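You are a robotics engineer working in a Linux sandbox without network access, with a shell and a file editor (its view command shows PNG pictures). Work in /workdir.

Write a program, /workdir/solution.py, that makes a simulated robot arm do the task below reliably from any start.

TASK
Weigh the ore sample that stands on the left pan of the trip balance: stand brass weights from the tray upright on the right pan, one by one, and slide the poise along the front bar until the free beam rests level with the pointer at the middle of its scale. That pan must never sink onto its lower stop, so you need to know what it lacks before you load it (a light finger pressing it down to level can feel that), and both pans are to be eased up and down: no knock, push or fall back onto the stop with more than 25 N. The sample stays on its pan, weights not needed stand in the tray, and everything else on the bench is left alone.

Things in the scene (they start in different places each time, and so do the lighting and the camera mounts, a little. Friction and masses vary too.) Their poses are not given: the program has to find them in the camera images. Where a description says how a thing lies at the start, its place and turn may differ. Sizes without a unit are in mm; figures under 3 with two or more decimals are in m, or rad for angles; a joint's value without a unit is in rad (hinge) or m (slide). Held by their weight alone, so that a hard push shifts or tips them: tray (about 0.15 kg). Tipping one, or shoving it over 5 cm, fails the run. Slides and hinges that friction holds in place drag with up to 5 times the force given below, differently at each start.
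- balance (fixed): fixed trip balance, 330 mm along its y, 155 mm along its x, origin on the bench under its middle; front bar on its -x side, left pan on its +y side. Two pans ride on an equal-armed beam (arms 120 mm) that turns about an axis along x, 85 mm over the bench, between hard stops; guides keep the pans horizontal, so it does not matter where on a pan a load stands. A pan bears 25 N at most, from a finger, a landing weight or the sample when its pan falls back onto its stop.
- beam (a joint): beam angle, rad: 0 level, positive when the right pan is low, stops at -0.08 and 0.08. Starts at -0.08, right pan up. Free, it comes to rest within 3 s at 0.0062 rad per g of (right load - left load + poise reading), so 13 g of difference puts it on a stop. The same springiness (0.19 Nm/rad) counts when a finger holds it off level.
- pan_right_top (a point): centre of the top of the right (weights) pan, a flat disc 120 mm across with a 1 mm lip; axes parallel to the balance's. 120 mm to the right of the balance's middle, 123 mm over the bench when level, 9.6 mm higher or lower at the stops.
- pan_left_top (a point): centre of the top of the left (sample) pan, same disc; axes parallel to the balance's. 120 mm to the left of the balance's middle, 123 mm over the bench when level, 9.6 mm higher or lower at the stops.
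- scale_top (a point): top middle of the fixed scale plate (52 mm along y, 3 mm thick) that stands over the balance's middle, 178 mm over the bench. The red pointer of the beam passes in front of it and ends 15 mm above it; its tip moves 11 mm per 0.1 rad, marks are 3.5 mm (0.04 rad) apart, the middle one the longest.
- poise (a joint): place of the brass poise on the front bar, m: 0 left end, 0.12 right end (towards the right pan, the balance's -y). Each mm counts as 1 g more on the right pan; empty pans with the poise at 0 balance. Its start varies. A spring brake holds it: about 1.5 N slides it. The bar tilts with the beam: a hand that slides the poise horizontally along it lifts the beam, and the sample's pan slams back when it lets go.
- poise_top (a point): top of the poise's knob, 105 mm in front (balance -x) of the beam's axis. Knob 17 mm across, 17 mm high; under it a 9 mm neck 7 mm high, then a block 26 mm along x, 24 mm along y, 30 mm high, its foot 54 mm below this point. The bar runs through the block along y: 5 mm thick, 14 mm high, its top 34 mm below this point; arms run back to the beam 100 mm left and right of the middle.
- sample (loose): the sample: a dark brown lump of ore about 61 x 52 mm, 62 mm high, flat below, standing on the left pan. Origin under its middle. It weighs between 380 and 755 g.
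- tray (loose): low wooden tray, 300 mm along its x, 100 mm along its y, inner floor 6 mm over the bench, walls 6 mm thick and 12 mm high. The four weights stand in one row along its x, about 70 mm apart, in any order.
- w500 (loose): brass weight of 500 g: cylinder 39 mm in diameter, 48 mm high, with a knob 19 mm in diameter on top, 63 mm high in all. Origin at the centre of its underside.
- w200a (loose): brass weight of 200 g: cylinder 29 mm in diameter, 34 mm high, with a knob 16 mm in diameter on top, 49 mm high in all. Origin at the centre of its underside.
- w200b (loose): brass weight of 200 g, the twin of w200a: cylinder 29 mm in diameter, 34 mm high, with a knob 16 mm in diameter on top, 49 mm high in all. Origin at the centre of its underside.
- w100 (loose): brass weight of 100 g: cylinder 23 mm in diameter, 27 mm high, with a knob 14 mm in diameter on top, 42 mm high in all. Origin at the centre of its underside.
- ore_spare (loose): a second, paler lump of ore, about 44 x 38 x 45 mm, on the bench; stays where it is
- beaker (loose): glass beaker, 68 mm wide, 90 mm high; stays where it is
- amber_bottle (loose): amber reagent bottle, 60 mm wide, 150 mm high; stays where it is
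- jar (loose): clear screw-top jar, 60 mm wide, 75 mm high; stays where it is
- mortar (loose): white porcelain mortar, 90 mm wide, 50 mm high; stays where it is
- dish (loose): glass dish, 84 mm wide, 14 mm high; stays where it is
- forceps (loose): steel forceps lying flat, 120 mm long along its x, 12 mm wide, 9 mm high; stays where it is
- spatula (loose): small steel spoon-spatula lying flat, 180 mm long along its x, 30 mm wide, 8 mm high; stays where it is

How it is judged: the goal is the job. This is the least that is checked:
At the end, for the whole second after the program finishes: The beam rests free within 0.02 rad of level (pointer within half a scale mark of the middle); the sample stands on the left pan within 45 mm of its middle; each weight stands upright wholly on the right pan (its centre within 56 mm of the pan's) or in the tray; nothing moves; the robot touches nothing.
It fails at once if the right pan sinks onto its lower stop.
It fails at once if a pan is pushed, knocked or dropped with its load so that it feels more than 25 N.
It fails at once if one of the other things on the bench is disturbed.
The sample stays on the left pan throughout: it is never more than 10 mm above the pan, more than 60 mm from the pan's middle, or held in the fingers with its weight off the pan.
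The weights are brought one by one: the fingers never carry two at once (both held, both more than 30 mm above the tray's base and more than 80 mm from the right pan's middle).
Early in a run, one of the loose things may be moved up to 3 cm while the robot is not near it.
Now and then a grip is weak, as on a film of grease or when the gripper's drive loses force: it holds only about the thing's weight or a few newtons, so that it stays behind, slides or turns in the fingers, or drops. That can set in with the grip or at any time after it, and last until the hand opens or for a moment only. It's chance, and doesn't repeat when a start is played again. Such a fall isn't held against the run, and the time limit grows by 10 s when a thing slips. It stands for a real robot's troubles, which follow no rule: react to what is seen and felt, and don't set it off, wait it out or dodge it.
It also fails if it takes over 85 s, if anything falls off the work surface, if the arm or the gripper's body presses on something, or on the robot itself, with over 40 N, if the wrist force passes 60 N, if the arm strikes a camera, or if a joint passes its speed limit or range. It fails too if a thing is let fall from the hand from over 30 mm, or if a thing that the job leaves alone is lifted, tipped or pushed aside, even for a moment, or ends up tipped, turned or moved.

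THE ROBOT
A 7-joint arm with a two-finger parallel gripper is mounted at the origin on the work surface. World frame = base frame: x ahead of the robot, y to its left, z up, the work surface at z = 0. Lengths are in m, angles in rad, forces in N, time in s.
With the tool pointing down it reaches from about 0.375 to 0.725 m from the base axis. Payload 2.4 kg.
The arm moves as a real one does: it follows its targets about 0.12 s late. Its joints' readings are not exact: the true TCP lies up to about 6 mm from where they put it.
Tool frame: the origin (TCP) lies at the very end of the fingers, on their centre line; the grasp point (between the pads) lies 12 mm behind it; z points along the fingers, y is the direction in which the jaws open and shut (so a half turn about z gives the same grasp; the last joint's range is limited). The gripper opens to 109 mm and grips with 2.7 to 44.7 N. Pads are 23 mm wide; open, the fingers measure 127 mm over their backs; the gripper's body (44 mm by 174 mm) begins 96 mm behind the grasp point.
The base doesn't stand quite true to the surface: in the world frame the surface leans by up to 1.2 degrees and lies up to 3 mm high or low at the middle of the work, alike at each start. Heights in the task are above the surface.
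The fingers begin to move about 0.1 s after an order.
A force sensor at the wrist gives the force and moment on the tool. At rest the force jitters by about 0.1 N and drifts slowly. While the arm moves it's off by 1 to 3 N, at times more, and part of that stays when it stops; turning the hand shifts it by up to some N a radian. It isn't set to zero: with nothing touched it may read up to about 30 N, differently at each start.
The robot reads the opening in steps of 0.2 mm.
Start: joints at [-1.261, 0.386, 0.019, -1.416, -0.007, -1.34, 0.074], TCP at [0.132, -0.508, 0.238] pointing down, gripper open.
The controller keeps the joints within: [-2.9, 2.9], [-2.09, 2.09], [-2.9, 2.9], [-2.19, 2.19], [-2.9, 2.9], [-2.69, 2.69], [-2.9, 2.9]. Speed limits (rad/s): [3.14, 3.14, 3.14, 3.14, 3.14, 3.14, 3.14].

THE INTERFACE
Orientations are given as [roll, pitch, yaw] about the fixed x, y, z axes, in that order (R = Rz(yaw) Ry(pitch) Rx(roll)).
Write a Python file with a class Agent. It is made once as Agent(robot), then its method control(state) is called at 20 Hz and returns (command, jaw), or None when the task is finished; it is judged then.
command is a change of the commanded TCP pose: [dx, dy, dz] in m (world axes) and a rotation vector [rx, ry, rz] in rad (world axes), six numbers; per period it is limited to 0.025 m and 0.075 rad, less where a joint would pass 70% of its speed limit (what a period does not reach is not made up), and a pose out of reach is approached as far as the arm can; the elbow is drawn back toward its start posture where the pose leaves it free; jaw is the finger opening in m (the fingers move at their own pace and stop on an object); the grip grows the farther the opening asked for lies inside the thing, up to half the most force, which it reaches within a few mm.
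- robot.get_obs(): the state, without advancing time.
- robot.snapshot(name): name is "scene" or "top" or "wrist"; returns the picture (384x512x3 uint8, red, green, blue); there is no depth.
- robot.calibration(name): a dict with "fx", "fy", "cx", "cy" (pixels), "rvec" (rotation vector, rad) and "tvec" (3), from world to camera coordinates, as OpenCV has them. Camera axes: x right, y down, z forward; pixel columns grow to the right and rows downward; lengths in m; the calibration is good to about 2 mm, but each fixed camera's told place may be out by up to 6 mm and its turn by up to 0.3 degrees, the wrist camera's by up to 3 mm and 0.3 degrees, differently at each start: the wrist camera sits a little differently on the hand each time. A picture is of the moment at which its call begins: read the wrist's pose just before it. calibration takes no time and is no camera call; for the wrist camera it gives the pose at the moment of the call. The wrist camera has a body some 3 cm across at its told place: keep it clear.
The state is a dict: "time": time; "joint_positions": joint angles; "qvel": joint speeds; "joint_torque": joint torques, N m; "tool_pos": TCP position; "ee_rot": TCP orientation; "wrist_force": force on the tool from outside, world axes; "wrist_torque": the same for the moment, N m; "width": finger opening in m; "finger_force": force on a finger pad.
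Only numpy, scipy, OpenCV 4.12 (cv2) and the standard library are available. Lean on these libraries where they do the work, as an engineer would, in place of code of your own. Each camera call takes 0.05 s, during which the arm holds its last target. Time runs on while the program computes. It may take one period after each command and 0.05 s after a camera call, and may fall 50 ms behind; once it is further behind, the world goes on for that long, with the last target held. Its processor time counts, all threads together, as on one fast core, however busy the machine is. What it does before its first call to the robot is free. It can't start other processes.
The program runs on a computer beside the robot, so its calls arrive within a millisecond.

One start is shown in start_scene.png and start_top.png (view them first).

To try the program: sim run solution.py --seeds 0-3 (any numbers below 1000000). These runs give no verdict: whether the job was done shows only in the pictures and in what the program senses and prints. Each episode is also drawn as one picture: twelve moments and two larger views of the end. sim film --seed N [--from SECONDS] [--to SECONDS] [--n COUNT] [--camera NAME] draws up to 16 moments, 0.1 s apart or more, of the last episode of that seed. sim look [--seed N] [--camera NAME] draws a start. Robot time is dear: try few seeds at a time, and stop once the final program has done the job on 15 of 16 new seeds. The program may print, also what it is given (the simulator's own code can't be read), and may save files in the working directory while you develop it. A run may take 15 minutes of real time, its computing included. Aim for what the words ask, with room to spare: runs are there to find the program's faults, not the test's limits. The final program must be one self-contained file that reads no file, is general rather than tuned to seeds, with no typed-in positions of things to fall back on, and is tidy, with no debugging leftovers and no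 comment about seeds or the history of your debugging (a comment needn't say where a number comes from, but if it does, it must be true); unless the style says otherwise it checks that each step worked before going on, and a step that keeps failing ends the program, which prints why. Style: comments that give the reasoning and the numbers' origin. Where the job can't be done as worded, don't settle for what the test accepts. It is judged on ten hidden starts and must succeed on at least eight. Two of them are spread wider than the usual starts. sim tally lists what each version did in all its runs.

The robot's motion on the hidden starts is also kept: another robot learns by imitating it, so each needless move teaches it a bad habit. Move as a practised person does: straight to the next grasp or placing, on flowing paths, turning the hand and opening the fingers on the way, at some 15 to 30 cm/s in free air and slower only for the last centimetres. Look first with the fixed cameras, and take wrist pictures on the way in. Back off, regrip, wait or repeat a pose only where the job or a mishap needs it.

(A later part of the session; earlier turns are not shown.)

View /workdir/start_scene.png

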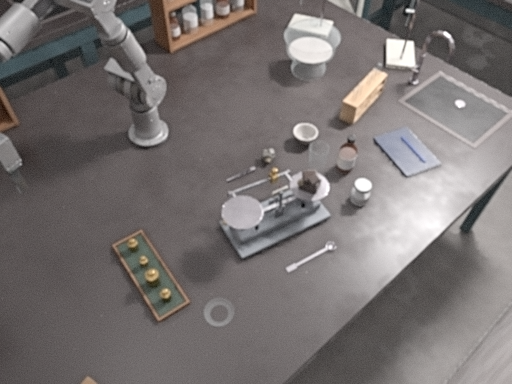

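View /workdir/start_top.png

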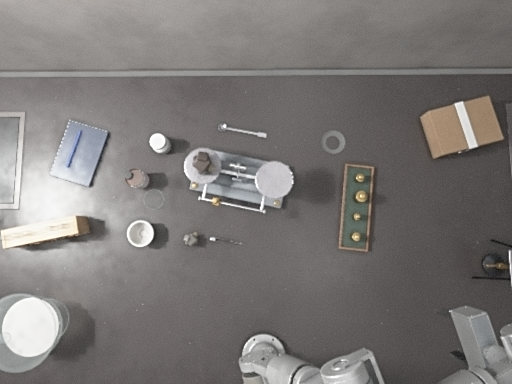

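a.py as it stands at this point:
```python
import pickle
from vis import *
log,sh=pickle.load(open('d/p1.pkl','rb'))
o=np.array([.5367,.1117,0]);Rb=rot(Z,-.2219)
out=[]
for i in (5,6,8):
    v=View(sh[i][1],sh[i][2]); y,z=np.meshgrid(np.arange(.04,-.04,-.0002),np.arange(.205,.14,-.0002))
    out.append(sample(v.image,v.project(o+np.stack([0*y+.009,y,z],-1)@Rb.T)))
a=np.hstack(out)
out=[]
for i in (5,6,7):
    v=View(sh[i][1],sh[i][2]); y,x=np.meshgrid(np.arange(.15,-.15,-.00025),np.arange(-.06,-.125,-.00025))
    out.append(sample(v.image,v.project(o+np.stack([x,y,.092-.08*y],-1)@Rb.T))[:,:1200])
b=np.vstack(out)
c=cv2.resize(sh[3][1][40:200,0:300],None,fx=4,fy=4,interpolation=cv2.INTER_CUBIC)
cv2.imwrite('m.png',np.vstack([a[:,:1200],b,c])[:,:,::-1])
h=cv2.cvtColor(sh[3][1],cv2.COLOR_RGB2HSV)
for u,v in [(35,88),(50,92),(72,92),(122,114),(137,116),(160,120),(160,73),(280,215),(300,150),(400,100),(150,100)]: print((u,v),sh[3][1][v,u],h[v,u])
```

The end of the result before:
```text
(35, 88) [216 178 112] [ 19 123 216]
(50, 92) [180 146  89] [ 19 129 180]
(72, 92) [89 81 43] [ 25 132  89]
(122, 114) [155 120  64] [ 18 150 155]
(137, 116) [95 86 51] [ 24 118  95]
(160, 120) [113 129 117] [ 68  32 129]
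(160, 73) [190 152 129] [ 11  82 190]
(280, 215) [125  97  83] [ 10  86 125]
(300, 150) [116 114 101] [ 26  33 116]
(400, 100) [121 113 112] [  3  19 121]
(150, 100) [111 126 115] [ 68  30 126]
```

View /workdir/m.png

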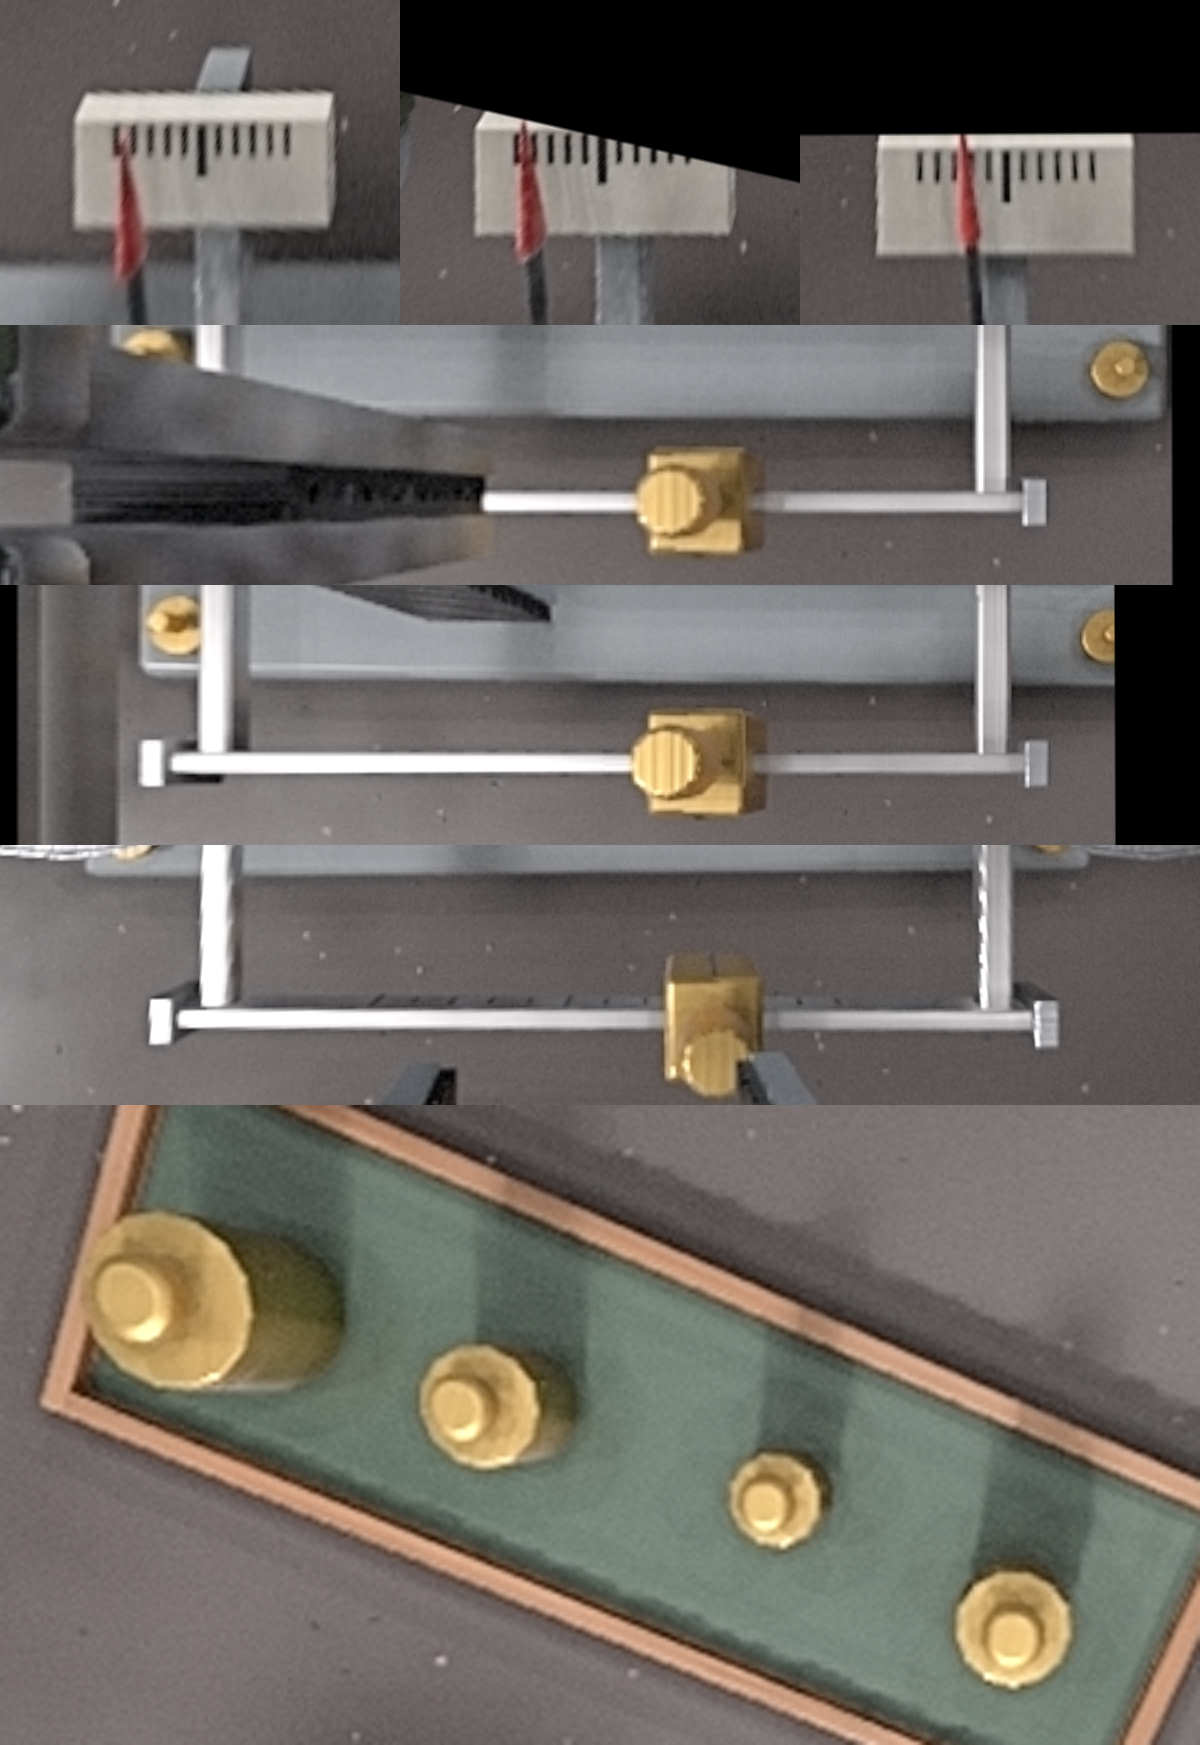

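```bash
cd /workdir; cat > solution.py <<'E'
"""Weigh an ore sample on a trip balance."""
from collections import deque
from dataclasses import dataclass, replace

import cv2
import numpy as np
from scipy.optimize import least_squares
from scipy.spatial.transform import Rotation

cv2.setNumThreads(1)
X, Y, Z = np.eye(3)
DT = 0.05
N_PER_G = 0.00981

# ---- The balance, in its own frame (m, rad). From the task's description:
AXIS_Z, ARM, STOP = 0.085, 0.120, 0.08
PAN_Z, PAN_R = 0.123, 0.060
BAR_X, POISE_RANGE = -0.105, 0.120
RAD_PER_G = 0.0062
# Measured in wrist pictures:
BAR_TOP = 0.007
CAP_Y, CAP_TOP = 0.110, 0.009
ROD_R = 0.004
SCALE_X = 0.012

TRAY_FLOOR = 0.006


@dataclass(frozen=True)
class Kind:
    grams: int
    radius: float
    shoulder: float
    knob_radius: float
    height: float


KINDS = {100: Kind(100, 0.0115, 0.027, 0.007, 0.042),
         200: Kind(200, 0.0145, 0.034, 0.008, 0.049),
         500: Kind(500, 0.0195, 0.048, 0.0095, 0.063)}
LOADS = {300: (100, 200), 400: (200, 200), 500: (500,), 600: (100, 500), 700: (200, 500)}

FAST, CARRY, CREEP = 0.30, 0.25, 0.010
ACCEL = 0.7
TURN_RATE = 0.9
GRIP_Z = 0.010
MIN_GAP = 0.008


class Failure(Exception):
    """A step that cannot be completed; the text says why."""


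def rot(axis, angle=1.0):
    return cv2.Rodrigues(np.asarray(axis, float) * angle)[0]


def rotvec(matrix):
    return Rotation.from_matrix(matrix).as_rotvec()


def hand_down(yaw):
    return rot(Z, yaw) @ rot(X, np.pi)


def unit(v):
    return v / np.linalg.norm(v)


def at_height(p, z):
    return np.array([p[0], p[1], z])


# ============================================================== vision tools

class View:
    """One picture with the pose of the camera that took it."""

    def __init__(self, image, calib):
        self.image = image
        self.smooth = cv2.GaussianBlur(image.astype(np.float32), (0, 0), 0.8)
        self.R = rot(calib["rvec"])
        self.eye = -self.R.T @ np.asarray(calib["tvec"], float)
        self.f = np.array([calib["fx"], calib["fy"]])
        self.c = np.array([calib["cx"], calib["cy"]])
        self.clear = np.ones(image.shape[:2], np.float32)

    def project(self, points):
        cam = (points - self.eye) @ self.R.T
        return cam[..., :2] / np.maximum(cam[..., 2:], 1e-3) * self.f + self.c

    def on_plane(self, pixel, point, normal=Z):
        ray = self.R.T @ np.append((pixel - self.c) / self.f, 1.0)
        return self.eye + ray * ((point - self.eye) @ normal) / (ray @ normal)

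    def metres_per_pixel(self, point):
        return (point - self.eye) @ self.R[2] / self.f[0]

    def hide_hand(self, tcp, hand, width):
        self.clear[318:] = 0
        for side in (-1, 1):
            corners = np.array([[x, side * (width / 2 + y), z] for x in (-0.015, 0.015)
                                for y in (-0.002, 0.011) for z in (0.002, -0.085)])
            hull = cv2.convexHull(self.project(tcp + corners @ hand.T).astype(np.int32))
            cv2.fillConvexPoly(self.clear, hull, 0)

    def pixels_and_normals(self, edges):
        px = self.project(edges[:, :3])
        along = self.project(edges[:, :3] + 1e-3 * edges[:, 3:]) - px
        along /= np.linalg.norm(along, axis=1, keepdims=True) + 1e-9
        return px, along[:, ::-1] * [-1, 1]

    def contrast(self, px, normal):
        """Colour step across edges at pixels px (rows x columns x 2)."""
        step = sample(self.smooth, px + normal) - sample(self.smooth, px - normal)
        seen = sample(self.clear, px + 2 * normal) * sample(self.clear, px - 2 * normal)
        return np.sqrt(np.einsum("ijk,ijk->ij", step, step) / 3) * (seen > 0.99)

    def brass_blobs(self, min_area):
        hsv = cv2.cvtColor(self.smooth.astype(np.uint8), cv2.COLOR_RGB2HSV)
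        mask = cv2.inRange(hsv, (15, 80, 60), (32, 255, 255))
        contours, _ = cv2.findContours(mask, cv2.RETR_EXTERNAL, cv2.CHAIN_APPROX_NONE)
        return [cv2.convexHull(c) for c in contours if cv2.contourArea(c) >= min_area]


def sample(image, px):
    return cv2.remap(image, px.astype(np.float32), None, cv2.INTER_LINEAR)


def centroid(polygon):
    m = cv2.moments(polygon)
    return np.array([m["m10"], m["m01"]]) / m["m00"]


def segment(a, b, n):
    """Edge samples, as rows of point and direction."""
    a, b = np.array(a, float), np.array(b, float)
    return np.c_[np.linspace(a, b, n), np.tile(unit(b - a), (n, 1))]


def circle(centre, radius, n):
    a = np.arange(n) * 2 * np.pi / n
    c, s, o = np.cos(a), np.sin(a), np.zeros(n)
    return np.c_[centre + radius * np.c_[c, s, o], -s, c, o]


def moved(edges, R, t):
    return np.hstack([edges[:, :3] @ R.T + t, edges[:, 3:] @ R.T])


def edge_scores(view, candidates):
    """Mean contrast along each candidate's edges (candidates x samples x 6)."""
    px, normal = view.pixels_and_normals(candidates.reshape(-1, 6))
    shape = candidates.shape[:2] + (2,)
    return np.minimum(view.contrast(px.reshape(shape), normal.reshape(shape)), 30).mean(axis=1)


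def best_shift(view, edges, reach, step):
    grid = np.arange(-reach, reach + step / 2, step)
    shifts = np.array([[dx, dy, 0, 0, 0, 0] for dx in grid for dy in grid])
    return shifts[np.argmax(edge_scores(view, edges + shifts[:, None])), :3]


def fit_edges(view, model, start, sigma, reaches=(4, 3, 2)):
    """Move a model's edges onto the picture's; returns parameters and the share that matched."""
    start = np.array(start, float)
    x = start.copy()
    for reach in reaches:
        px, normal = view.pixels_and_normals(model(x))
        offsets = np.arange(-reach, reach + 0.1, 0.5)
        probes = px[:, None] + offsets[:, None] * normal[:, None]
        profile = view.contrast(probes, np.broadcast_to(normal[:, None], probes.shape))
        seen = profile.min(axis=1) > 0
        k = np.argmax(profile[:, 1:-1] * np.exp(-0.5 * (offsets[1:-1] / reach) ** 2), axis=1) + 1
        lo, mid, hi = (profile[np.arange(len(k)), k + i] for i in (-1, 0, 1))
        bend = np.minimum(lo - 2 * mid + hi, -1e-6)
        miss = offsets[k] + 0.5 * np.clip(0.5 * (lo - hi) / bend, -1, 1)
        use = seen & (mid > 8)
        if use.sum() < 12:
            return x, 0.0
        jac = np.stack([((view.project(model(x + 0.01 * d)[:, :3]) - px) * normal).sum(axis=1) * 100
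                        for d in np.diag(sigma)], axis=1)[use]
        drift = (x - start) / sigma
        system = np.vstack([jac, 0.5 * np.eye(len(x))])
        wanted = np.r_[miss[use], -0.5 * drift]
        fit = least_squares(lambda u: system @ u - wanted, np.zeros(len(x)), lambda u: system.copy(),
                            loss="cauchy", f_scale=reach / 4, max_nfev=12)
        x = x + fit.x * sigma
    return x, np.sum(np.abs(fit.fun[:use.sum()]) < 1.0) / seen.sum()


# ============================================================== the things

@dataclass
class Balance:
    origin: np.ndarray
    R: np.ndarray
    angle: float = -STOP
    poise: float = 0.0

    @property
    def yaw(self):
        return np.arctan2(self.R[1, 0], self.R[0, 0])

    def point(self, x, y, z):
        return self.origin + self.R @ [x, y, z]

    def beam_frame(self):
        return self.R @ rot(X, self.angle), self.point(0, 0, AXIS_Z)

    def pan(self, side=-1):
        return self.point(0, side * ARM * np.cos(self.angle), PAN_Z + side * ARM * np.sin(self.angle))

    def poise_centre(self):
        R, axis = self.beam_frame()
        return axis + R @ [BAR_X, POISE_RANGE / 2 - self.poise, 0]

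    def edges(self):
        return np.vstack([moved(BEAM_EDGES, *self.beam_frame()),
                          moved(PAN_EDGES, self.R, self.pan(-1)),
                          moved(PAN_EDGES[::2], self.R, self.pan(1))])


def beam_edges():
    parts = []
    for s in (-1, 1):
        x = BAR_X + s * 0.0025
        parts.append(segment((x, -0.092, BAR_TOP), (x, 0.092, BAR_TOP), 24))
        for e in (-1, 1):
            y = e * 0.100 + s * ROD_R
            parts.append(segment((-0.098, y, 0), (-0.065, y, 0), 7))
            y = e * CAP_Y + s * 0.003
            parts.append(segment((BAR_X - 0.004, y, CAP_TOP), (BAR_X + 0.004, y, CAP_TOP), 3))
    return np.vstack(parts)


BEAM_EDGES = beam_edges()
PAN_EDGES = circle(0.001 * Z, PAN_R, 64)
POISE_OUTLINE = np.vstack([
    [[x, y, z] for x in (-0.013, 0.013) for y in (-0.012, 0.012) for z in (-0.013, 0.017)],
    circle(0.041 * Z, 0.0085, 16)[:, :3]])


def refine_balance(view, balance, sigma):
    def posed(x):
        return replace(balance, origin=balance.origin + x[:3], R=rot(x[3:]) @ balance.R)
    x, matched = fit_edges(view, lambda x: posed(x).edges(), np.zeros(6), np.array(sigma))
    return posed(x), matched


def find_balance(view):
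    grey = cv2.cvtColor(view.smooth.astype(np.uint8), cv2.COLOR_RGB2GRAY)
    pan_level = (PAN_Z + ARM * STOP) * Z
    radius = PAN_R / view.metres_per_pixel(view.on_plane(view.c, pan_level))
    discs = cv2.HoughCircles(grey, cv2.HOUGH_GRADIENT, 1, radius, param1=50, param2=8,
                             minRadius=int(radius - 2), maxRadius=int(radius + 2))
    if discs is None:
        raise Failure("no pan in the top picture")
    shape = Balance(np.zeros(3), np.eye(3))
    pan, edges = shape.pan(), shape.edges()[::2]
    guesses = [Balance(view.on_plane(disc[:2], pan_level) - R @ pan, R)
               for R in (rot(Z, yaw) for yaw in np.arange(-1.0, 1.0, 0.03)) for disc in discs[0, :8]]
    guess = guesses[np.argmax(edge_scores(view, np.array([moved(edges, g.R, g.origin) for g in guesses])))]
    balance, matched = refine_balance(view, guess, [0.005, 0.005, 1e-4, 1e-4, 1e-4, 0.03])
    if matched < 0.4:
        raise Failure("the balance is not recognised in the top picture")
    return balance


def find_poise(view, balance):
    """The poise's place on the bar, from the centre of its brass outline; None if not seen."""
    R, _ = balance.beam_frame()

    def outline(place):
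        centre = replace(balance, poise=place).poise_centre()
        return cv2.convexHull(view.project(centre + POISE_OUTLINE @ R.T).astype(np.float32))

    places = np.linspace(-0.004, POISE_RANGE + 0.004, 17)
    outlines = [outline(p) for p in places]
    fine = np.linspace(places[0], places[-1], 513)
    track = np.array([np.interp(fine, places, c) for c in np.array([centroid(o) for o in outlines]).T]).T
    scale = view.metres_per_pixel(balance.poise_centre())
    found = []
    for blob in view.brass_blobs(0.4 * min(cv2.contourArea(o) for o in outlines)):
        miss = np.linalg.norm(track - centroid(blob), axis=1) * scale
        found.append((miss.min(), fine[miss.argmin()]))
    miss, place = min(found, default=(1.0, None))
    return place if miss < 0.008 else None


def read_pointer(view, balance):
    cell = 0.0002
    y, z = np.meshgrid(np.arange(0.030, -0.03001, -cell), np.arange(0.186, 0.14799, -cell))
    plane = balance.origin + np.stack([np.full_like(y, SCALE_X), y, z], axis=-1) @ balance.R.T
    face = sample(view.image, view.project(plane)).astype(np.float32)
    marks = np.zeros_like(y, np.float32)
    for i in range(-5, 6):
        half, foot = (0.0009, 0.167) if i == 0 else (0.0006, 0.1715)
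        marks[(np.abs(y - i * 0.0035) < half) & (z > foot) & (z < 0.1775)] = -1
    pad_y, pad_z = 40, 35
    template = cv2.GaussianBlur(marks, (0, 0), 2)[pad_z:-pad_z - 20, pad_y:-pad_y]
    match = cv2.matchTemplate(face[:, :, 0], template, cv2.TM_CCOEFF_NORMED)
    _, quality, _, (col, row) = cv2.minMaxLoc(match)
    origin = balance.point(0, (pad_y - col) * cell, (pad_z - row) * cell)

    tip = view.project(balance.point(0, 0, 0.180)).astype(int)
    corner = np.maximum(tip - 35, 0)
    rgb = view.smooth[corner[1]:tip[1] + 35, corner[0]:tip[0] + 35]
    red = np.clip((rgb[..., 0] - rgb[..., 1:].max(axis=2)) / (rgb[..., 0] + 20) - 0.2, 0, 0.2)
    if quality < 0.4 or red.sum() < 1.5:
        return None
    _, side, up = balance.R.T @ (view.on_plane(centroid(red) + corner, origin, balance.R[:, 0]) - origin)
    return np.arctan2(-side, up - AXIS_Z)


@dataclass
class Weight:
    kind: Kind
    base: np.ndarray


def weight_edges(kind):
    return np.vstack([circle(kind.shoulder * Z, kind.radius, 32), circle(kind.height * Z, kind.knob_radius, 12)])


def find_weights(view):
    found = []
    for blob in view.brass_blobs(8):
        centre, area = centroid(blob), cv2.contourArea(blob)
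        top = view.on_plane(centre, 0.04 * Z)
        if area * view.metres_per_pixel(top) ** 2 > 0.003:
            continue
        around = sample(view.smooth, view.project(circle(top, 0.028, 24)[None, :, :3]))[0]
        found.append((np.median(around[:, 1] - around[:, 0]), area, centre))
    found = sorted(found, key=lambda f: -f[0])[:4]
    if len(found) < 4 or found[-1][0] < 2:
        raise Failure("four weights on the tray's green felt are not seen in the top picture")
    kinds = [KINDS[g] for g in (100, 200, 200, 500)]
    return [Weight(kind, at_height(view.on_plane(centre, (TRAY_FLOOR + kind.shoulder) * Z), TRAY_FLOOR))
            for kind, (_, _, centre) in zip(kinds, sorted(found, key=lambda f: f[1]))]


def refine_weight(view, weight, reach):
    kind = weight.kind
    edges = weight_edges(kind)
    level = weight.base + kind.shoulder * Z
    best, best_score = None, 0.0
    for blob in view.brass_blobs(200):
        guess = view.on_plane(centroid(blob), level) - kind.shoulder * Z
        if np.linalg.norm(guess - weight.base) > reach:
            continue
        guess += best_shift(view, edges + np.r_[guess, 0, 0, 0], 0.009, 0.001)
        x, matched = fit_edges(view, lambda x: edges + np.r_[x, guess[2], 0, 0, 0], guess[:2], np.full(2, 0.003), (2, 2))
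        score = matched - 3 * np.linalg.norm(guess - weight.base)
        if matched > 0.55 and score > best_score:
            best, best_score = np.append(x, guess[2]), score
    return best


def finger_edges(width):
    parts = []
    for s in (-1, 1):
        y = s * width / 2
        parts += [segment((-0.009, y, 0), (0.009, y, 0), 10),
                  segment((-0.0115, y, -0.003), (-0.0115, y, -0.030), 8),
                  segment((0.0125, y + s * 0.004, 0), (0.0125, y + s * 0.007, 0), 5)]
    return np.vstack(parts)


def camera_offset(view, tcp, hand, width):
    edges = moved(finger_edges(width), hand, tcp)
    start = best_shift(view, edges, 0.004, 0.0005)
    shift, matched = fit_edges(view, lambda x: edges + np.r_[x, 0, 0, 0], start, np.full(3, 0.003))
    if matched < 0.5:
        raise Failure("the fingertips are not recognised in the wrist picture")
    return -hand.T @ shift


# ============================================================== motion

def rounded_path(points, cuts):
    """Dense samples of a polyline whose corners are cut by parabolas."""
    out = [points[0]]
    u = np.linspace(0, 1, 25)[:, None]
    for i, cut in enumerate(cuts, start=1):
        before, corner, after = out[-1], points[i], points[i + 1]
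        back, on = np.linalg.norm(before - corner), np.linalg.norm(after - corner)
        share = 1.0 if i == len(cuts) else cut / (cut + cuts[i])
        a = corner + (before - corner) * min(1.0, cut / max(back, 1e-9))
        b = corner + (after - corner) * min(share, cut / max(on, 1e-9))
        out += list(before + (a - before) * u) + list((1 - u) ** 2 * a + 2 * u * (1 - u) * corner + u ** 2 * b)
    out += list(out[-1] + (points[-1] - out[-1]) * u)
    out = np.array(out)
    s = np.r_[0, np.cumsum(np.linalg.norm(np.diff(out, axis=0), axis=1))]
    even = np.linspace(0, s[-1], max(5, int(s[-1] / 0.002)))
    return np.array([np.interp(even, s, c) for c in out.T]).T


def path_times(path, speed, v_start, v_end):
    steps = np.diff(path, axis=0)
    ds = np.linalg.norm(steps, axis=1).mean() + 1e-9
    bend = np.linalg.norm(np.diff(steps, axis=0), axis=1) / ds ** 2
    v = np.r_[v_start, np.minimum(speed, np.sqrt(1.5 * ACCEL / (bend + 1e-6))), v_end]
    for i in range(1, len(v)):
        v[i] = min(v[i], np.sqrt(v[i - 1] ** 2 + 2 * ACCEL * ds))
    for i in range(len(v) - 2, -1, -1):
        v[i] = min(v[i], np.sqrt(v[i + 1] ** 2 + 2 * ACCEL * ds))
    return np.r_[0, np.cumsum(2 * ds / (v[1:] + v[:-1]))]


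class Agent:
    def __init__(self, robot):
        self.robot = robot
        self.state = robot.get_obs()
        self.pos, self.hand = self.tcp()
        self.velocity = np.zeros(3)
        self.jaw = self.state["width"]
        self.forces = deque(maxlen=200)
        self.lens_offset = np.zeros(3)
        self.job = self.run()

    def control(self, state):
        self.state = state
        self.forces.append(np.array(state["wrist_force"]))
        try:
            return next(self.job), self.jaw
        except StopIteration:
            return None
        except Failure as why:
            print(f"Stopped at {state['time']:.1f} s: {why}.")
            return None

    # ---- senses

    def tcp(self):
        return np.array(self.state["tool_pos"]), Rotation.from_euler("xyz", self.state["ee_rot"]).as_matrix()

    def force(self, n):
        return np.mean(list(self.forces)[-n:], axis=0)

    def look(self, camera="wrist"):
        self.state = self.robot.get_obs()
        calib = self.robot.calibration(camera)
        view = View(self.robot.snapshot(camera), calib)
        if camera == "wrist":
            tcp, hand = self.tcp()
            view.eye += hand @ self.lens_offset
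            view.hide_hand(tcp, hand, self.state["width"])
        return view

    # ---- moves

    def step(self, pos, hand=None):
        hand = self.hand if hand is None else hand
        command = np.r_[pos - self.pos, rotvec(hand @ self.hand.T)]
        self.velocity = (pos - self.pos) / DT
        self.pos, self.hand = np.array(pos), hand
        return command

    def wait(self, seconds):
        for _ in range(round(seconds / DT)):
            yield self.step(self.pos)

    def glide(self, goal, via=(), hand=None, speed=FAST, end_speed=0.0, until=None):
        points, cuts = [self.pos] + [p for p, _ in via] + [goal], [c for _, c in via]
        v_start = np.linalg.norm(self.velocity)
        path = rounded_path(points, cuts)
        times = path_times(path, speed, v_start, end_speed)
        hand_start = self.hand
        turn = np.zeros(3) if hand is None else rotvec(hand @ hand_start.T)
        turn_time = max(0.7 * times[-1], 1.5 * np.linalg.norm(turn) / TURN_RATE)
        times *= max(1.0, turn_time / times[-1])
        n = int(np.ceil(times[-1] / DT))
        for t in np.arange(1, n + 1) * times[-1] / n:
            u = min(1.0, t / turn_time)
            yield self.step(np.array([np.interp(t, times, c) for c in path.T]),
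                            rot(turn, u * u * (3 - 2 * u)) @ hand_start)
            if until is not None and until():
                return

    def near(self, goal, distance):
        return lambda: np.linalg.norm(self.pos - goal) < distance

    def touch_down(self, lowest, threshold):
        """Creep down until something bears the hand up; returns the force readings from before."""
        free = [f[2] for f in list(self.forces)[-3:]]
        while self.pos[2] > lowest:
            yield self.step(self.pos - CREEP * DT * Z)
            level = np.median(free[-12:])
            if self.force(1)[2] - level > threshold:
                yield from self.wait(0.15)
                if self.force(3)[2] - level > threshold:
                    return free
            free.append(self.force(1)[2])
        return None

    def close_on(self):
        self.jaw = 0.0
        yield from self.wait(0.2)
        for _ in range(20):
            before = self.state["width"]
            yield self.step(self.pos)
            if before - self.state["width"] < 0.0003:
                break
        return self.state["width"]

    def open_to(self, width):
        self.jaw = width
        for _ in range(20):
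            yield self.step(self.pos)
            if self.state["width"] > width - 0.008:
                break

    # ---- the job

    def run(self):
        top = self.look("top")
        self.balance = find_balance(top)
        self.balance.poise = find_poise(top, self.balance)
        self.weights = find_weights(top)
        view = self.look()
        view.clear[:] = 1
        self.lens_offset = camera_offset(view, *self.tcp(), self.state["width"])
        self.work_hand = hand_down(self.balance.yaw - np.pi / 2)
        self.released = -10.0

        self.lack = yield from self.weigh()
        sample_mass = self.lack + 1000 * self.balance.poise
        load = int(np.clip((sample_mass - 11) // 100 * 100, 300, 700))
        print(f"Felt {sample_mass:.0f} g; loading {load} g.")
        if self.lack - load < 12:
            yield from self.go_and_look()
            yield from self.slide_poise(self.lack - load - 12)
        for grams, offset in zip(LOADS[load], (0.026, -0.026) if len(LOADS[load]) == 2 else (0.0,)):
            yield from self.bring(grams, offset)
        yield from self.level_beam()

    def sight_balance(self, view, reach=0.0):
        guess = self.balance
        if reach:
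            guess = replace(guess, origin=guess.origin + best_shift(view, guess.edges()[::2], reach, 0.0015))
        balance, matched = refine_balance(view, guess, [0.003, 0.003, 0.004, 0.006, 0.006, 0.01])
        if matched < 0.4:
            raise Failure("the balance is not recognised in the wrist picture")
        self.balance = balance
        self.work_hand = hand_down(balance.yaw - np.pi / 2)

    def weigh(self):
        self.jaw = 0.0
        pan = self.balance.pan()
        yield from self.glide(pan + 0.02 * Z, [(pan + 0.10 * Z, 0.08)], self.work_hand, until=self.near(pan, 0.065))
        self.sight_balance(self.look(), 0.018)
        pan = self.balance.pan()
        yield from self.glide(pan + 0.007 * Z, [(pan + 0.025 * Z, 0.015)], speed=0.12, end_speed=CREEP)
        before = yield from self.touch_down(pan[2] - 0.007, 1.5)
        if before is None:
            raise Failure("the right pan is not felt where it was seen")
        self.pan_z = self.tcp()[0][2]
        yield from self.glide(self.pos - 0.003 * Z, speed=CREEP)
        yield from self.wait(1.2)
        pressed, depth = self.force(24), self.pan_z - self.tcp()[0][2]
        while self.pos[2] < self.pan_z + 0.005:
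            yield self.step(self.pos + 0.7 * CREEP * DT * Z)
        yield from self.wait(0.6)
        free = np.mean(before[-12:-1] + [f[2] for f in list(self.forces)[-12:]])
        return (pressed[2] - free) / N_PER_G + (STOP - depth / ARM) / RAD_PER_G

    def go_and_look(self):
        spot = self.balance.point(BAR_X, 0.005, 0.195)
        self.jaw = max(self.jaw, 0.046)
        via = [(at_height(self.pos, spot[2] + (0.02 if self.pos[2] > 0.12 else -0.03)), 0.03)]
        yield from self.glide(spot, via, self.work_hand)
        yield from self.wait(0.15)
        view = self.look()
        for _ in range(2):
            angle = read_pointer(view, self.balance)
            if angle is not None:
                self.balance.angle = np.clip(angle, -STOP, STOP)
            self.sight_balance(view)
        place = find_poise(view, self.balance)
        if place is None:
            raise Failure("the poise is not seen on its bar")
        self.balance.poise = place

    def resting_angle(self):
        angles = []
        for _ in range(25):
            angle = read_pointer(self.look(), self.balance)
            if angle is not None:
                angles.append(angle)
            if len(angles) >= 4 and np.ptp(angles[-4:]) < 0.003:
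                return np.mean(angles[-2:])
            yield from self.wait(0.15)
        raise Failure("the pointer cannot be read at rest")

    def slide_poise(self, grams):
        balance = self.balance
        shift = np.clip(balance.poise + grams / 1000, 0.0005, POISE_RANGE - 0.0005) - balance.poise
        R, _ = balance.beam_frame()
        along = -R[:, 1] * np.sign(shift)
        grip = balance.poise_centre()
        self.jaw = 0.046
        yield from self.glide(grip, [(grip + 0.075 * Z, 0.03)], self.work_hand, speed=0.2)
        yield from self.wait(0.15)
        free = self.force(3)
        width = yield from self.close_on()
        start, origin, give = self.tcp()[0], self.pos, np.zeros(3)
        n = max(8, round(abs(shift) / 0.05 / DT) + 4)
        push = 0.0
        for i in range(1, n + 30):
            u = min(1.0, i / n)
            left = abs(shift) - (self.tcp()[0] - start) @ along
            if i > n + 2:
                if left < 0.0003:
                    break
                push += min(0.3 * left, 0.0004)
            side = self.force(2) - free
            side -= along * (side @ along)
            give += 3e-5 * (side - np.clip(side, -1.0, 1.0))
            yield self.step(origin + give + along * (abs(shift) * u * u * (3 - 2 * u) + push))
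        yield from self.open_to(0.046)
        self.lack -= 1000 * shift
        balance.poise += shift

    def bring(self, grams, offset):
        weight = min((w for w in self.weights if w.kind.grams == grams),
                     key=lambda w: np.linalg.norm(w.base - self.balance.pan()))
        kind = weight.kind
        row = np.array([w.base[:2] for w in self.weights])
        along = np.linalg.svd(row - row.mean(axis=0))[2][0]
        hand = hand_down(np.arctan(along[1] / along[0]) - np.pi / 2)
        self.jaw = 2 * kind.radius + 0.018
        high = self.pan_z + 0.065
        grip = weight.base + GRIP_Z * Z
        yield from self.glide(grip, [(at_height(self.pos, high), 0.03), (at_height(grip, high), 0.06)], hand,
                              until=self.near(grip, 0.125))
        base = refine_weight(self.look(), weight, 0.05)
        if base is None:
            raise Failure("weight not seen")
        weight.base = base
        grip = base + GRIP_Z * Z
        yield from self.glide(grip, [(grip + 0.085 * Z, 0.02)], hand, speed=0.2)
        yield from self.wait(0.05)
        width = yield from self.close_on()
        hold = self.tcp()[0][2] - base[2]
        self.look()
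        spot = at_height(self.balance.pan() + self.balance.R @ [0, offset, 0], self.pan_z + hold)
        high = spot[2] + 0.03
        room = np.linalg.norm((grip - self.balance.pan())[:2]) - PAN_R - kind.radius
        yield from self.glide(spot + 0.007 * Z, [(at_height(grip, high), np.clip(room, 0.02, 0.08)), (at_height(spot, high), 0.02)],
                              self.work_hand, CARRY, CREEP)
        self.look()
        if (yield from self.touch_down(spot[2] - 0.007, 1.1)) is None:
            raise Failure("no touch")
        yield from self.open_to(2 * kind.radius + 0.018)
        self.weights.remove(weight)
        self.lack -= grams

    def level_beam(self):
        for _ in range(6):
            yield from self.go_and_look()
            angle = yield from self.resting_angle()
            self.balance.angle = max(angle, -STOP)
            print("angle", angle, "lack", self.lack, "poise", self.balance.poise)
            if abs(angle) < 0.010:
                return
            if angle > -0.072:
                self.lack = -angle / RAD_PER_G
                yield from self.slide_poise(self.lack)
            else:
                yield from self.slide_poise(max(self.lack - 6, 16))
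        raise Failure("the beam does not come level")
E
cat > a.py <<'E'
import pickle,time,glob
from solution import *
np.set_printoptions(precision=4,suppress=True,linewidth=150)
log,sh=pickle.load(open('d/p1.pkl','rb'))
def draw(v,e,k=2):
    im=cv2.resize(v.image[:,:,::-1],None,fx=k,fy=k,interpolation=cv2.INTER_CUBIC)
    for p in v.project(e[:,:3]): cv2.circle(im,tuple(((p+.5)*k-.5).round().astype(int).tolist()),1,(0,0,255),-1)
    return im
def pose(st): return st['tool_pos'],Rotation.from_euler('xyz',st['ee_rot']).as_matrix()
t=time.time(); v=View(sh[0][1],sh[0][2]); b=find_balance(v); print(b.origin,b.yaw,find_poise(v,b),find_weights(v),time.time()-t); W=find_weights(v)
ims=[draw(v,b.edges())]
t=time.time();v=View(sh[2][1],sh[2][2]); p,h=pose(sh[2][3]); off=camera_offset(v,p,h,sh[2][3]['width']); print(off,time.time()-t); v.eye+=h@off
ims.append(draw(v,moved(finger_edges(sh[2][3]['width']),h,p)))
def wv(i):
    v=View(sh[i][1],sh[i][2]); p,h=pose(sh[i][3]); v.eye+=h@off; v.hide_hand(p,h,sh[i][3]['width']); return v
for i in (4,5,6,7,8,9,10):
    t=time.time();v=wv(i); g=replace(b,origin=b.origin+best_shift(v,b.edges()[::2],.018,.0015))
    g,m=refine_balance(v,g,[0.003, 0.003, 0.004, 0.006, 0.006, 0.01]); t=time.time()-t
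    print(i,g.origin,g.pan(),rotvec(g.R),m,find_poise(v,g),read_pointer(v,g) if i in(5,8) else '',t)
    if i in(4,5,6): ims.append(draw(v,g.edges()))
v=wv(3); E=[]
for w in W:
    t=time.time();r=refine_weight(v,w,.05); print(w.base,r,time.time()-t); E.append(weight_edges(w.kind)+np.r_[r,0,0,0])
ims.append(draw(v,np.vstack(E)))
cv2.imwrite('m.png',np.vstack([np.hstack(ims[i:i+2]) for i in (0,2,4)]))
E
python3 a.py
```

View /workdir/m.png

```text
Traceback (most recent call last):
  File "/workdir/a.py", line 10, in <module>
    t=time.time(); v=View(sh[0][1],sh[0][2]); b=find_balance(v); print(b.origin,b.yaw,find_poise(v,b),find_weights(v),time.time()-t); W=find_weights(v)
                                                                                                      ~~~~~~~~~~~~^^^
  File "/workdir/solution.py", line 337, in find_weights
    raise Failure("four weights on the tray's green felt are not seen in the top picture")
solution.Failure: four weights on the tray's green felt are not seen in the top picture
```

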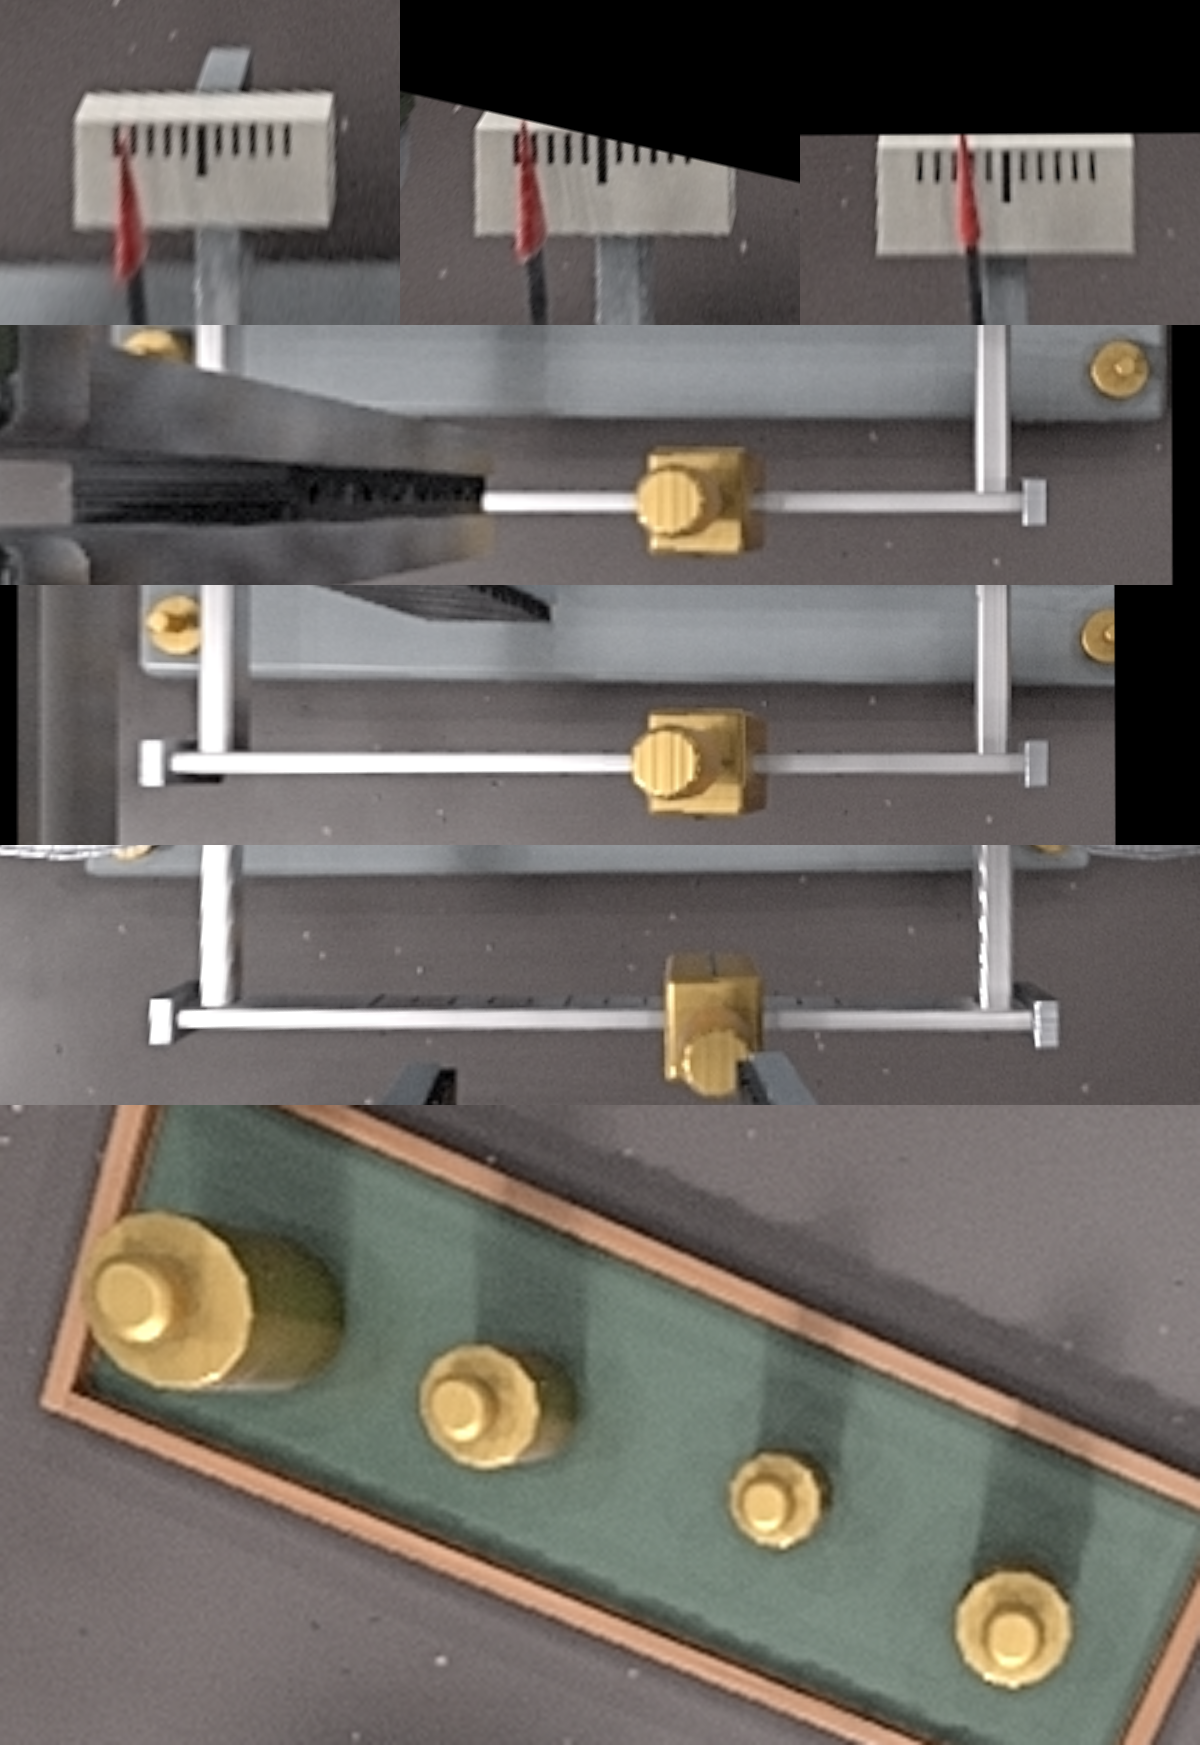

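```bash
cd /workdir; mkdir -p tops; for s in $(seq 0 39); do f=$(sim look --seed $s --camera top | awk '{print $2}'); mv $f tops/$s.png; done
cat > b.py <<'E'
import cv2,numpy as np
ims=[cv2.imread('tops/%d.png'%i)[95:315,130:420] for i in range(40)]
cv2.imwrite('m2.png',np.vstack([np.hstack(ims[i:i+6]) for i in range(0,36,6)]))
for i in (0,1,2):
    h=cv2.cvtColor(cv2.GaussianBlur(cv2.imread('tops/%d.png'%i),(0,0),.8),cv2.COLOR_BGR2HSV)
    y,x={0:(226,353),1:(249,342),2:(216,345)}[i]; print(h[y,x-7:x+8].T); print(h[y-14,x])
E
python3 b.py
```

View /workdir/m2.png

```text
[[ 48  35  27  22  21  22  23  22  22  22  24  32  39  42  33]
 [ 32  41  59  67  70  70  66  64  64  64  62  51  39  30  31]
 [120 113 122 160 201 221 236 238 220 178 123  90  85  86  82]]
[ 63  26 118]
[[ 65  63  51  38  27  21  20  19  19  18  19  21  25  36  51]
 [ 28  26  29  40  56  70  72  76  73  69  63  58  51  37  29]
 [118 118 113 103 101 127 163 185 203 211 197 162 126 111 114]]
[57 25 92]
[[ 50  36  26  21  20  19  19  19  19  20  21  26  36  44  45]
 [ 29  35  53  70  72  72  73  73  70  66  66  57  44  34  30]
 [107 103 106 132 174 206 223 226 215 185 136  94  81  82  84]]
[11 47 92]
```

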